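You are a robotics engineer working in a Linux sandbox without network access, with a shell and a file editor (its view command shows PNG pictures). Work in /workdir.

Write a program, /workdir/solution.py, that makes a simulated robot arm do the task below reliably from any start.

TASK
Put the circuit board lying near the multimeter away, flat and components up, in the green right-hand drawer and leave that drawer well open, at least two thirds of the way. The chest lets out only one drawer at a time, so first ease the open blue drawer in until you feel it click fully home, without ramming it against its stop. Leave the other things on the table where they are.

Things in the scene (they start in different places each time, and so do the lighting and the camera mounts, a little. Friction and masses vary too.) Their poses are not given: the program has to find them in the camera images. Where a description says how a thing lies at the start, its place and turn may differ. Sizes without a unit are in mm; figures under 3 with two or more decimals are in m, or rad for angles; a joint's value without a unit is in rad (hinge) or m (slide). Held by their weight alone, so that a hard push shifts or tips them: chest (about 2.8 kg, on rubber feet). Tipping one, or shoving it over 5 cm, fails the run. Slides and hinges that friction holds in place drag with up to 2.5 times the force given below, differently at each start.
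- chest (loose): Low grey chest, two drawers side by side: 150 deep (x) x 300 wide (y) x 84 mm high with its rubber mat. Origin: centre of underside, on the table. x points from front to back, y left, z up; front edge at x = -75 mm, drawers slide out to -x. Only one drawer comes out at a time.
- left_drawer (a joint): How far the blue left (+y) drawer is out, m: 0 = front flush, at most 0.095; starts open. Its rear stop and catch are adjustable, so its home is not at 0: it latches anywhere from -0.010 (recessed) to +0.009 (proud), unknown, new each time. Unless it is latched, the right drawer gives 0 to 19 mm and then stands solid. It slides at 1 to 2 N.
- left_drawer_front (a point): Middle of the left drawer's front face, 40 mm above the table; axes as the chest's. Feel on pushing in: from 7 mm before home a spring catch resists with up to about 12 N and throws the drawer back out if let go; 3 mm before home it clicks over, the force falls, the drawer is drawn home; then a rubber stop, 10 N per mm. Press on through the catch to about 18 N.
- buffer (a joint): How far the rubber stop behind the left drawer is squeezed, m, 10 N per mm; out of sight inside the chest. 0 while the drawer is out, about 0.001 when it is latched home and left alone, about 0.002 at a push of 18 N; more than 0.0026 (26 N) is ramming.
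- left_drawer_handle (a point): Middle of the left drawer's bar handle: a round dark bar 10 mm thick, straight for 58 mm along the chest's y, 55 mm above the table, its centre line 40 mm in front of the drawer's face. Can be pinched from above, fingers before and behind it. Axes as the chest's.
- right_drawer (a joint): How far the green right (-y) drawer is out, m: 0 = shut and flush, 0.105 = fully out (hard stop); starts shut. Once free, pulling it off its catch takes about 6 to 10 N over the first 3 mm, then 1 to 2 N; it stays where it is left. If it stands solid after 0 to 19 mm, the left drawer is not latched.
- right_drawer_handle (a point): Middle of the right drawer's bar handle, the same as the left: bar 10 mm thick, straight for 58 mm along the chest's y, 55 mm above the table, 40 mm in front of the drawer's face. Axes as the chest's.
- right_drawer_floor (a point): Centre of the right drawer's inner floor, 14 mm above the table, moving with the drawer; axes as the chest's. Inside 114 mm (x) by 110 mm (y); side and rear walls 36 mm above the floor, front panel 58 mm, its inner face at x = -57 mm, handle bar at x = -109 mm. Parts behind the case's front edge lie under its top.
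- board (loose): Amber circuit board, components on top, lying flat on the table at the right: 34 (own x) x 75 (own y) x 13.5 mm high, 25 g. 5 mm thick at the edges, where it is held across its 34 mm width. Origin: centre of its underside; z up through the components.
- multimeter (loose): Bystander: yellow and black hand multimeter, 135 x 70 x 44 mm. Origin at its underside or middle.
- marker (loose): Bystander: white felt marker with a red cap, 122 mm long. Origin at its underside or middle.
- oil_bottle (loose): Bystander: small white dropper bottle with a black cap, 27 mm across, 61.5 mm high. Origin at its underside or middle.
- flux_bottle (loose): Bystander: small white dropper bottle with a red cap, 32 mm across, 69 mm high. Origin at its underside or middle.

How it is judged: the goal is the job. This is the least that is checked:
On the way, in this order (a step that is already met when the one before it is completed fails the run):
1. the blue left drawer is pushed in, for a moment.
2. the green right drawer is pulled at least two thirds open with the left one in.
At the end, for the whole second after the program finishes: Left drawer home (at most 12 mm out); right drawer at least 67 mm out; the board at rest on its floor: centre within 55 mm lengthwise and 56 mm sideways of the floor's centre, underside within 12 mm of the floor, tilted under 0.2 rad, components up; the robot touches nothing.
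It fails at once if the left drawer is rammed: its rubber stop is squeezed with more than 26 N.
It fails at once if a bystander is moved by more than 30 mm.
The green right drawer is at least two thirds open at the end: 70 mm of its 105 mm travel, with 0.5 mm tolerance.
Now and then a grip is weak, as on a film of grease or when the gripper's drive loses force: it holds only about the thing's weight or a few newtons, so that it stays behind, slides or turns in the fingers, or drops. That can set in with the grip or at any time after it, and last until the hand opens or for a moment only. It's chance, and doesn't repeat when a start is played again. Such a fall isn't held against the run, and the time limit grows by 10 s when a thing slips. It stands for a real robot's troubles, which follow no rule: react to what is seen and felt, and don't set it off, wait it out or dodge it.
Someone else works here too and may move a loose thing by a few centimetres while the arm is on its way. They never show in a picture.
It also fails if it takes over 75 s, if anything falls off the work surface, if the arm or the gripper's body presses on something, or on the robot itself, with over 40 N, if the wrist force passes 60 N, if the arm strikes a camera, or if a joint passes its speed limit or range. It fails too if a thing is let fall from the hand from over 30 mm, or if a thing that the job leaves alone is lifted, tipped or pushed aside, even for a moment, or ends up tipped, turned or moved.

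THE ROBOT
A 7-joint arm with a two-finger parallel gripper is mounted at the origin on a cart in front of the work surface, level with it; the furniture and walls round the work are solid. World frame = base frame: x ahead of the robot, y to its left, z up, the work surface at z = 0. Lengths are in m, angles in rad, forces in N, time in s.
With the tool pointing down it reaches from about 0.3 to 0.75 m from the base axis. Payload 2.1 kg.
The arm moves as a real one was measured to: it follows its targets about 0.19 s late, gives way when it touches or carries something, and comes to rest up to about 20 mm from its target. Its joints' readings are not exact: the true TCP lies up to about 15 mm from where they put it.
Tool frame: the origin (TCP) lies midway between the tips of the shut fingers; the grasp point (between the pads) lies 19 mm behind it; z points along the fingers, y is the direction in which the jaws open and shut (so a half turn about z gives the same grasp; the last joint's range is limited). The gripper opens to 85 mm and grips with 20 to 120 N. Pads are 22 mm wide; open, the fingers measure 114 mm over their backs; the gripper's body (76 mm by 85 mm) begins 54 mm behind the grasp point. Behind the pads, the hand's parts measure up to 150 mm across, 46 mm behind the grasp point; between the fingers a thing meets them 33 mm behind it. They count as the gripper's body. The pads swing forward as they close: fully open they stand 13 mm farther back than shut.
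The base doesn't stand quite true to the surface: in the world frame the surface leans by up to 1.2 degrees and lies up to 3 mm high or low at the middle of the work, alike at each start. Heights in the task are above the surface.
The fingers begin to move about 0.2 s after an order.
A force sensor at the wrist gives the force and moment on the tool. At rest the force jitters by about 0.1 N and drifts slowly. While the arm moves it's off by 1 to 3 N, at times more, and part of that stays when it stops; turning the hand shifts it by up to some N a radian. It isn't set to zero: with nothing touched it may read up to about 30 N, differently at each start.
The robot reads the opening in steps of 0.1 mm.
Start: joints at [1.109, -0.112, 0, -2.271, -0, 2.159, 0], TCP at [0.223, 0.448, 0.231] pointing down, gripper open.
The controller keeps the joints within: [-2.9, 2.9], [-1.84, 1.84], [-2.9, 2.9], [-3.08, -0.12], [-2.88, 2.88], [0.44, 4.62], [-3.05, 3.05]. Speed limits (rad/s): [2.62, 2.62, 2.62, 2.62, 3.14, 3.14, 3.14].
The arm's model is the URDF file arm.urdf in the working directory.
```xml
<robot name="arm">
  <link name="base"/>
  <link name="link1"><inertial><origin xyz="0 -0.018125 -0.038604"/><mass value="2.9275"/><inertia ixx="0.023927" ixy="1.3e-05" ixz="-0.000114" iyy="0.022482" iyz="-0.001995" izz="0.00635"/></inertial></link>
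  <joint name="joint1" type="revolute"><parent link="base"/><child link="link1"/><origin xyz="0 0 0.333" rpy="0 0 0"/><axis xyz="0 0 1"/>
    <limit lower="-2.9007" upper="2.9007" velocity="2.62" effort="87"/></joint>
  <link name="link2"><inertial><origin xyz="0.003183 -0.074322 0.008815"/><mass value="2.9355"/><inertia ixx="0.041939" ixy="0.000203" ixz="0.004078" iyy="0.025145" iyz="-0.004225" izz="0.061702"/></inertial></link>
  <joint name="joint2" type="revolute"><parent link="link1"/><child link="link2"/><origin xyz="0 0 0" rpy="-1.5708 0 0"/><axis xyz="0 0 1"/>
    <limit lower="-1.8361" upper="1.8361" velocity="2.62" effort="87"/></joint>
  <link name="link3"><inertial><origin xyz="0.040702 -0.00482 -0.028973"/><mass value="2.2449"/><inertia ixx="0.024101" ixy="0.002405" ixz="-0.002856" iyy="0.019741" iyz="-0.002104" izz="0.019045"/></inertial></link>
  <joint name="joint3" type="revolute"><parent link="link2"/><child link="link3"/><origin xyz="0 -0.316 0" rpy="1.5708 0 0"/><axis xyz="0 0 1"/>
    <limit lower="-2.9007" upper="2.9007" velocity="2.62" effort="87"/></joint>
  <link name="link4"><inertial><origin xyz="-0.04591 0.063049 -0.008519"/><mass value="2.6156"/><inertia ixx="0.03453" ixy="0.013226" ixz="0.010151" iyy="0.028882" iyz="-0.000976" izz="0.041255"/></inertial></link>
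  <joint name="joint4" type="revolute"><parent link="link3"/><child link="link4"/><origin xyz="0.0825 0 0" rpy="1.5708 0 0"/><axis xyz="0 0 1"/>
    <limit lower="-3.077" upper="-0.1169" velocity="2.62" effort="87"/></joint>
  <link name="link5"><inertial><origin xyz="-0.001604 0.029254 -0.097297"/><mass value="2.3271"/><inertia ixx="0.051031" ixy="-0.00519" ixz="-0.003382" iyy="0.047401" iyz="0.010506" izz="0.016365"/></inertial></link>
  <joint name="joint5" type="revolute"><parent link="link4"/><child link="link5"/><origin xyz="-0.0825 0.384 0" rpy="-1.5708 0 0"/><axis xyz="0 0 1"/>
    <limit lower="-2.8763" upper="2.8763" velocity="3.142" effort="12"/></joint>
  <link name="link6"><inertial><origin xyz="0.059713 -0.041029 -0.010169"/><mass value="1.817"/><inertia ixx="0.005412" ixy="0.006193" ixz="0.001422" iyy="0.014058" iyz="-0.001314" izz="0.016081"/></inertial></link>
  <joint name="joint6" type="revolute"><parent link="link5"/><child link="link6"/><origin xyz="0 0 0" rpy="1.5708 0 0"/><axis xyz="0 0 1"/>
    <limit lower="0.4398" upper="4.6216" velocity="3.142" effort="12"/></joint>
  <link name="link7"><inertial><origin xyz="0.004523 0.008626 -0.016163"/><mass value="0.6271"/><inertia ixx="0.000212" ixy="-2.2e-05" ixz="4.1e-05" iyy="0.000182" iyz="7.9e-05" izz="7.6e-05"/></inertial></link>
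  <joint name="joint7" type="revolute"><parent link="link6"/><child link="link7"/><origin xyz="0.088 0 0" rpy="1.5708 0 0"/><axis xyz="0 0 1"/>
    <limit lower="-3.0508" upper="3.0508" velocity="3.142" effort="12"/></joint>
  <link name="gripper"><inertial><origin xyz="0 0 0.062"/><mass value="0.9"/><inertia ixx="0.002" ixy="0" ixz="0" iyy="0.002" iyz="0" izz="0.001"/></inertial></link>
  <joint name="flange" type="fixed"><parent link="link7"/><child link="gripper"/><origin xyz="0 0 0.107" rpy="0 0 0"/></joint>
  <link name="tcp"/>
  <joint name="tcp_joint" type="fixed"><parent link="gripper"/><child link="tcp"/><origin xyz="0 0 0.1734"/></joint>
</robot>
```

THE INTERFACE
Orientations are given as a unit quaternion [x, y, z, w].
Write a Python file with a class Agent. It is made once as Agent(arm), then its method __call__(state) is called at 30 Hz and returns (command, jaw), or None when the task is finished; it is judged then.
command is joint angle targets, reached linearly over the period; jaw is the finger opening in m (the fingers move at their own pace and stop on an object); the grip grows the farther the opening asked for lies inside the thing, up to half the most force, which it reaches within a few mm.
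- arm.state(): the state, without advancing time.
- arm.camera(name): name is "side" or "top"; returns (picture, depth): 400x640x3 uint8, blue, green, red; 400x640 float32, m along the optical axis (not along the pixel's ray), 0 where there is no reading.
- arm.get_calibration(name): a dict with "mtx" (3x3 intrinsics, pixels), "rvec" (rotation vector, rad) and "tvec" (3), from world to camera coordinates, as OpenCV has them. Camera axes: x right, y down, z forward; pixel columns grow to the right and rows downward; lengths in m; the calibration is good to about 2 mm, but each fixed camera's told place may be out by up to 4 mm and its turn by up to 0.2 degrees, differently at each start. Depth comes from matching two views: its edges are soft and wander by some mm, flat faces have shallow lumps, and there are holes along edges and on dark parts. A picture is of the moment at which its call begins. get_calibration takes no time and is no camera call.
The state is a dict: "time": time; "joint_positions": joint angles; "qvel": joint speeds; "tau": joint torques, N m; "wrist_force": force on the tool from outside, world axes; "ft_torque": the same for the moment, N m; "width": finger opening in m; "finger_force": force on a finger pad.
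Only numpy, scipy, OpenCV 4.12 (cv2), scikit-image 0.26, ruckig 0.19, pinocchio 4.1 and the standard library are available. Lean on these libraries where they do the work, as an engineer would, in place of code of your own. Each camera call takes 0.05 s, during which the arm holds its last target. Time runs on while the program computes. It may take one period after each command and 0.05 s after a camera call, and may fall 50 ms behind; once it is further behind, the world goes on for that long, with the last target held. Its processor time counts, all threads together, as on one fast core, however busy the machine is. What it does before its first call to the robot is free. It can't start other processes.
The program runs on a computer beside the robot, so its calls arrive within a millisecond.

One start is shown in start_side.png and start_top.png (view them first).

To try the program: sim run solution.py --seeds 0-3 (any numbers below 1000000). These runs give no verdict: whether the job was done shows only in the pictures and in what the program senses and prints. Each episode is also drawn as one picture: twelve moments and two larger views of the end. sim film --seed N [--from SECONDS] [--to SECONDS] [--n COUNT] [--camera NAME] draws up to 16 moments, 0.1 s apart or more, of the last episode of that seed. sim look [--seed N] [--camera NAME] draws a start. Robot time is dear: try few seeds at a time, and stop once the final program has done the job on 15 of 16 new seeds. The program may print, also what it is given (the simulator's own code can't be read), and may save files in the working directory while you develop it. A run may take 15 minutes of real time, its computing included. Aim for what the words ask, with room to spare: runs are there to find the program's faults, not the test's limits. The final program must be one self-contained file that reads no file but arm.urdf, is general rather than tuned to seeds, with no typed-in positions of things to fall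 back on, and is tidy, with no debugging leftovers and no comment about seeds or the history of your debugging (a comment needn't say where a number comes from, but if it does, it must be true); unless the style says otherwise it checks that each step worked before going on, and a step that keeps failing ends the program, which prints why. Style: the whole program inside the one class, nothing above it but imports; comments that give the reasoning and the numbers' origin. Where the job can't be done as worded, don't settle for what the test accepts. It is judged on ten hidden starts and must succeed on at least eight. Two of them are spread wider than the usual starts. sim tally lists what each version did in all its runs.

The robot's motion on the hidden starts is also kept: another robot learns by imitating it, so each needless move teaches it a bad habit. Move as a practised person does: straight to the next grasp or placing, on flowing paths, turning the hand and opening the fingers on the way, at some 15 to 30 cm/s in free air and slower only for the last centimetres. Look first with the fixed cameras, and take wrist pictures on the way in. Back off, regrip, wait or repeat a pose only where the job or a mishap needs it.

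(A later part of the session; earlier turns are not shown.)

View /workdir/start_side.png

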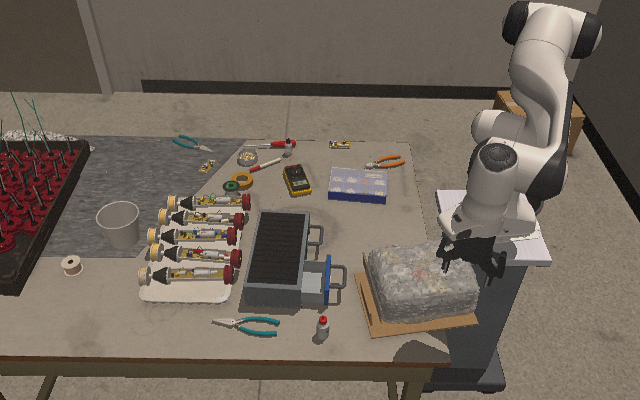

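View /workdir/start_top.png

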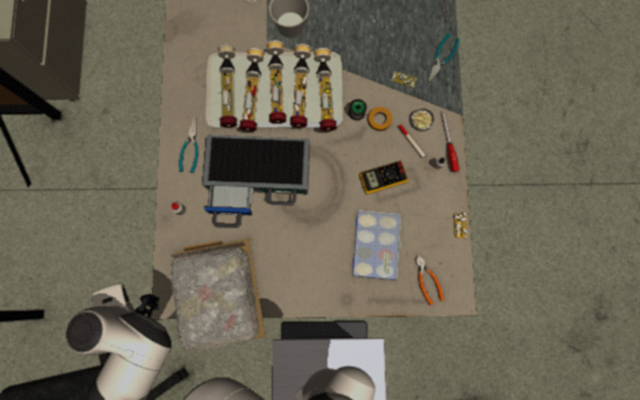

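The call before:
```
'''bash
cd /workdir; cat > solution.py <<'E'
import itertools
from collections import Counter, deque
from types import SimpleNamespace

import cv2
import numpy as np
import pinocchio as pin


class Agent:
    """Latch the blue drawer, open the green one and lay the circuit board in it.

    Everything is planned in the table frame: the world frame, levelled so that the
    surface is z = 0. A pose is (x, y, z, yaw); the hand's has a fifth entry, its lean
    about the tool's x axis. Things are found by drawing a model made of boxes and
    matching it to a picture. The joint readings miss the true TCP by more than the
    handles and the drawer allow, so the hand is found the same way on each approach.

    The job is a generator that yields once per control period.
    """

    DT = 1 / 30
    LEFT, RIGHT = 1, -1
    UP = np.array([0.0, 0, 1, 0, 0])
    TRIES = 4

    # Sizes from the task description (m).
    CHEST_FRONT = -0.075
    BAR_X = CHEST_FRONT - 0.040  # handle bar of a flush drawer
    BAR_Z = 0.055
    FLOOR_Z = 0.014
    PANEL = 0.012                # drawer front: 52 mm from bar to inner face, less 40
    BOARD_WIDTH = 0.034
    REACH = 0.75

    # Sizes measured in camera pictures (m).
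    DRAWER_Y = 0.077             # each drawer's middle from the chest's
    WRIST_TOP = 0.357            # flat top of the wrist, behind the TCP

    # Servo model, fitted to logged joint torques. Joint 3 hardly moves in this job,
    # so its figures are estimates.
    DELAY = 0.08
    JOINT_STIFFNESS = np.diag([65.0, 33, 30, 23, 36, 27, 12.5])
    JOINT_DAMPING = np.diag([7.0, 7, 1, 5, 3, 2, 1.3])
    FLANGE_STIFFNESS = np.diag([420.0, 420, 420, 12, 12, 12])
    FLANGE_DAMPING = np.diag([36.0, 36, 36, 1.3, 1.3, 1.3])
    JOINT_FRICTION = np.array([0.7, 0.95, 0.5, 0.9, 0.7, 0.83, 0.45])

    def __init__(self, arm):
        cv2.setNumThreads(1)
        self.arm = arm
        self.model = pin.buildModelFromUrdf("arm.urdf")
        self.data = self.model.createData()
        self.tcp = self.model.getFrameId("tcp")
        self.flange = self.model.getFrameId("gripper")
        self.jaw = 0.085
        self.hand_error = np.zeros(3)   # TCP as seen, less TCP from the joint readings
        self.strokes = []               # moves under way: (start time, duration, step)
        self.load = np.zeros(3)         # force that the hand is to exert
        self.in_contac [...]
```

View /workdir/a.png

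View /workdir/b.png

```text
seed 2: ran (15.16 s, 0.16 s of it while the program computed)
  peaks (forces smoothed over 0.04 s; joint_speed as a share of its limit): {'wrist_N': 40.99, 'joint_speed': 0.35}
  printed:
    chest [ 0.6349  0.1339  0.     -0.09  ] [ 0.0034  0.0072  0.     -0.01  ] 0.90772822826437 0.9235529970887277
    drawer 1 None 0.0564 0.0758 0.92
    board [ 0.4614 -0.2977  0.      3.7052] 0.9142178875629235
    straddle [np.float64(0.012), np.float64(0.018), np.float64(0.019)]
    hand 1.79 [-4.6476  4.3167 -4.504 ] 112 0.85
    track [0.51   0.3492 0.     0.    ] 0.9264032403150075
    drawer 1 0.056381649868892256 0.0564 0.0758 0.92
    straddle [np.float64(0.012), np.float64(0.018), np.float64(0.019)]
    straddle [np.float64(0.015)]
    hand 7.39 [-6.0094  4.8407 -6.0452] 88 0.54
    track [37.4409 -7.399   0.      0.    ] 0.4773744011337442
    drawer 1 -0.04254943152489443 0.0129 0.1161 0.06
    straddle [np.float64(0.015)]
    straddle [np.float64(-0.005)]
    hand 12.49 [-6.0094  4.8407 -5.192 ] 97 0.4
    track [45.0481 49.3915  0.      0.    ] 0.4425286037584587
    drawer 1 -0.062068477214341056 -0.0304 0.0094 0.4
    straddle [np.float64(-0.005)]
    BUMP [-0.0041  0.005   0.0277  0.0025  0.0087]
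    straddle [np.float64(-0.005)]
    hand 13.39 [-6.0094  4.8407 -3.4096] 89 0.43
    track [37.7984 -6.6442  0.      0.    ] 0.4653235360975774
    drawer 1 -0.062068477214341056 -0.0303 0.0094 0.45
    straddle [np.float64(-0.005)]
    BUMP [-0.004   0.0051  0.0293  0.0025  0.0072]
    Giving up: the blue drawer does not latch in 4 tries.
seed 2 drawn, picture: /workdir/pics/film_25_2.png
1 run

0.21 latch_left/straddle_handle/travel/finish [-438.9  278.1  221.6] 85.4
1.57 latch_left/straddle_handle/find_hand/wait [-238.2  127.5  169.4] 26.0
1.79 latch_left/straddle_handle/descend/line_up/finish [-206.9  103.9  158.1] 26.0
1.88 latch_left/straddle_handle/descend/finish [-196.3   96.1  155.4] 26.0
3.01 latch_left/finish [-171.6   78.2   44.1] 26.0
3.44 latch_left [-159.9   79.1   44.9] 14.0
6.54 latch_left/wait [-69.7  83.6  50.4] 14.0
6.64 latch_left/end_contact [-69.5  83.5  50.5] 14.0
6.91 latch_left/straddle_handle/travel/rise/finish [-70.   83.1  48.4] 17.9
7.17 latch_left/straddle_handle/find_hand/wait [-72.2  86.7  60.9] 18.0
7.39 latch_left/straddle_handle/descend/finish [-76.4  83.7  98.2] 18.0
8.07 latch_left/finish [-76.6  77.4  44.5] 26.0
8.61 latch_left [-82.2  78.1  41.8] 14.0
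11.71 latch_left/wait [-50.1  77.2  78.4] 14.0
11.81 latch_left/end_contact [-49.9  77.2  78.5] 14.0
12.07 latch_left/straddle_handle/travel/rise/finish [-55.1  75.7  74.9] 17.9
12.28 latch_left/straddle_handle/find_hand/wait [-67.3  80.5  75.2] 18.0
12.49 latch_left/straddle_handle/descend/finish [-59.8  86.6 100.8] 18.0
12.94 latch_left/straddle_handle/travel/rise/finish [-57.5  81.6  72.7] 26.0
13.18 latch_left/straddle_handle/find_hand/wait [-58.6  82.3  83.2] 26.0
13.39 latch_left/straddle_handle/descend/finish [-60.9  82.2 101.9] 26.0
Traceback (most recent call last):
  File "/workdir/ov.py", line 13, in <module>
    T=a.tool();cam=a.cameras['side'];dr,c=a.draw(cam,a.hand_shape(p['st']['width']),T)
                                          ~~~~~~^^^^^^^^^^^^^^^^^^^^^^^^^^^^^^^^^^^^^^
TypeError: Agent.draw() takes 3 positional arguments but 4 were given
```

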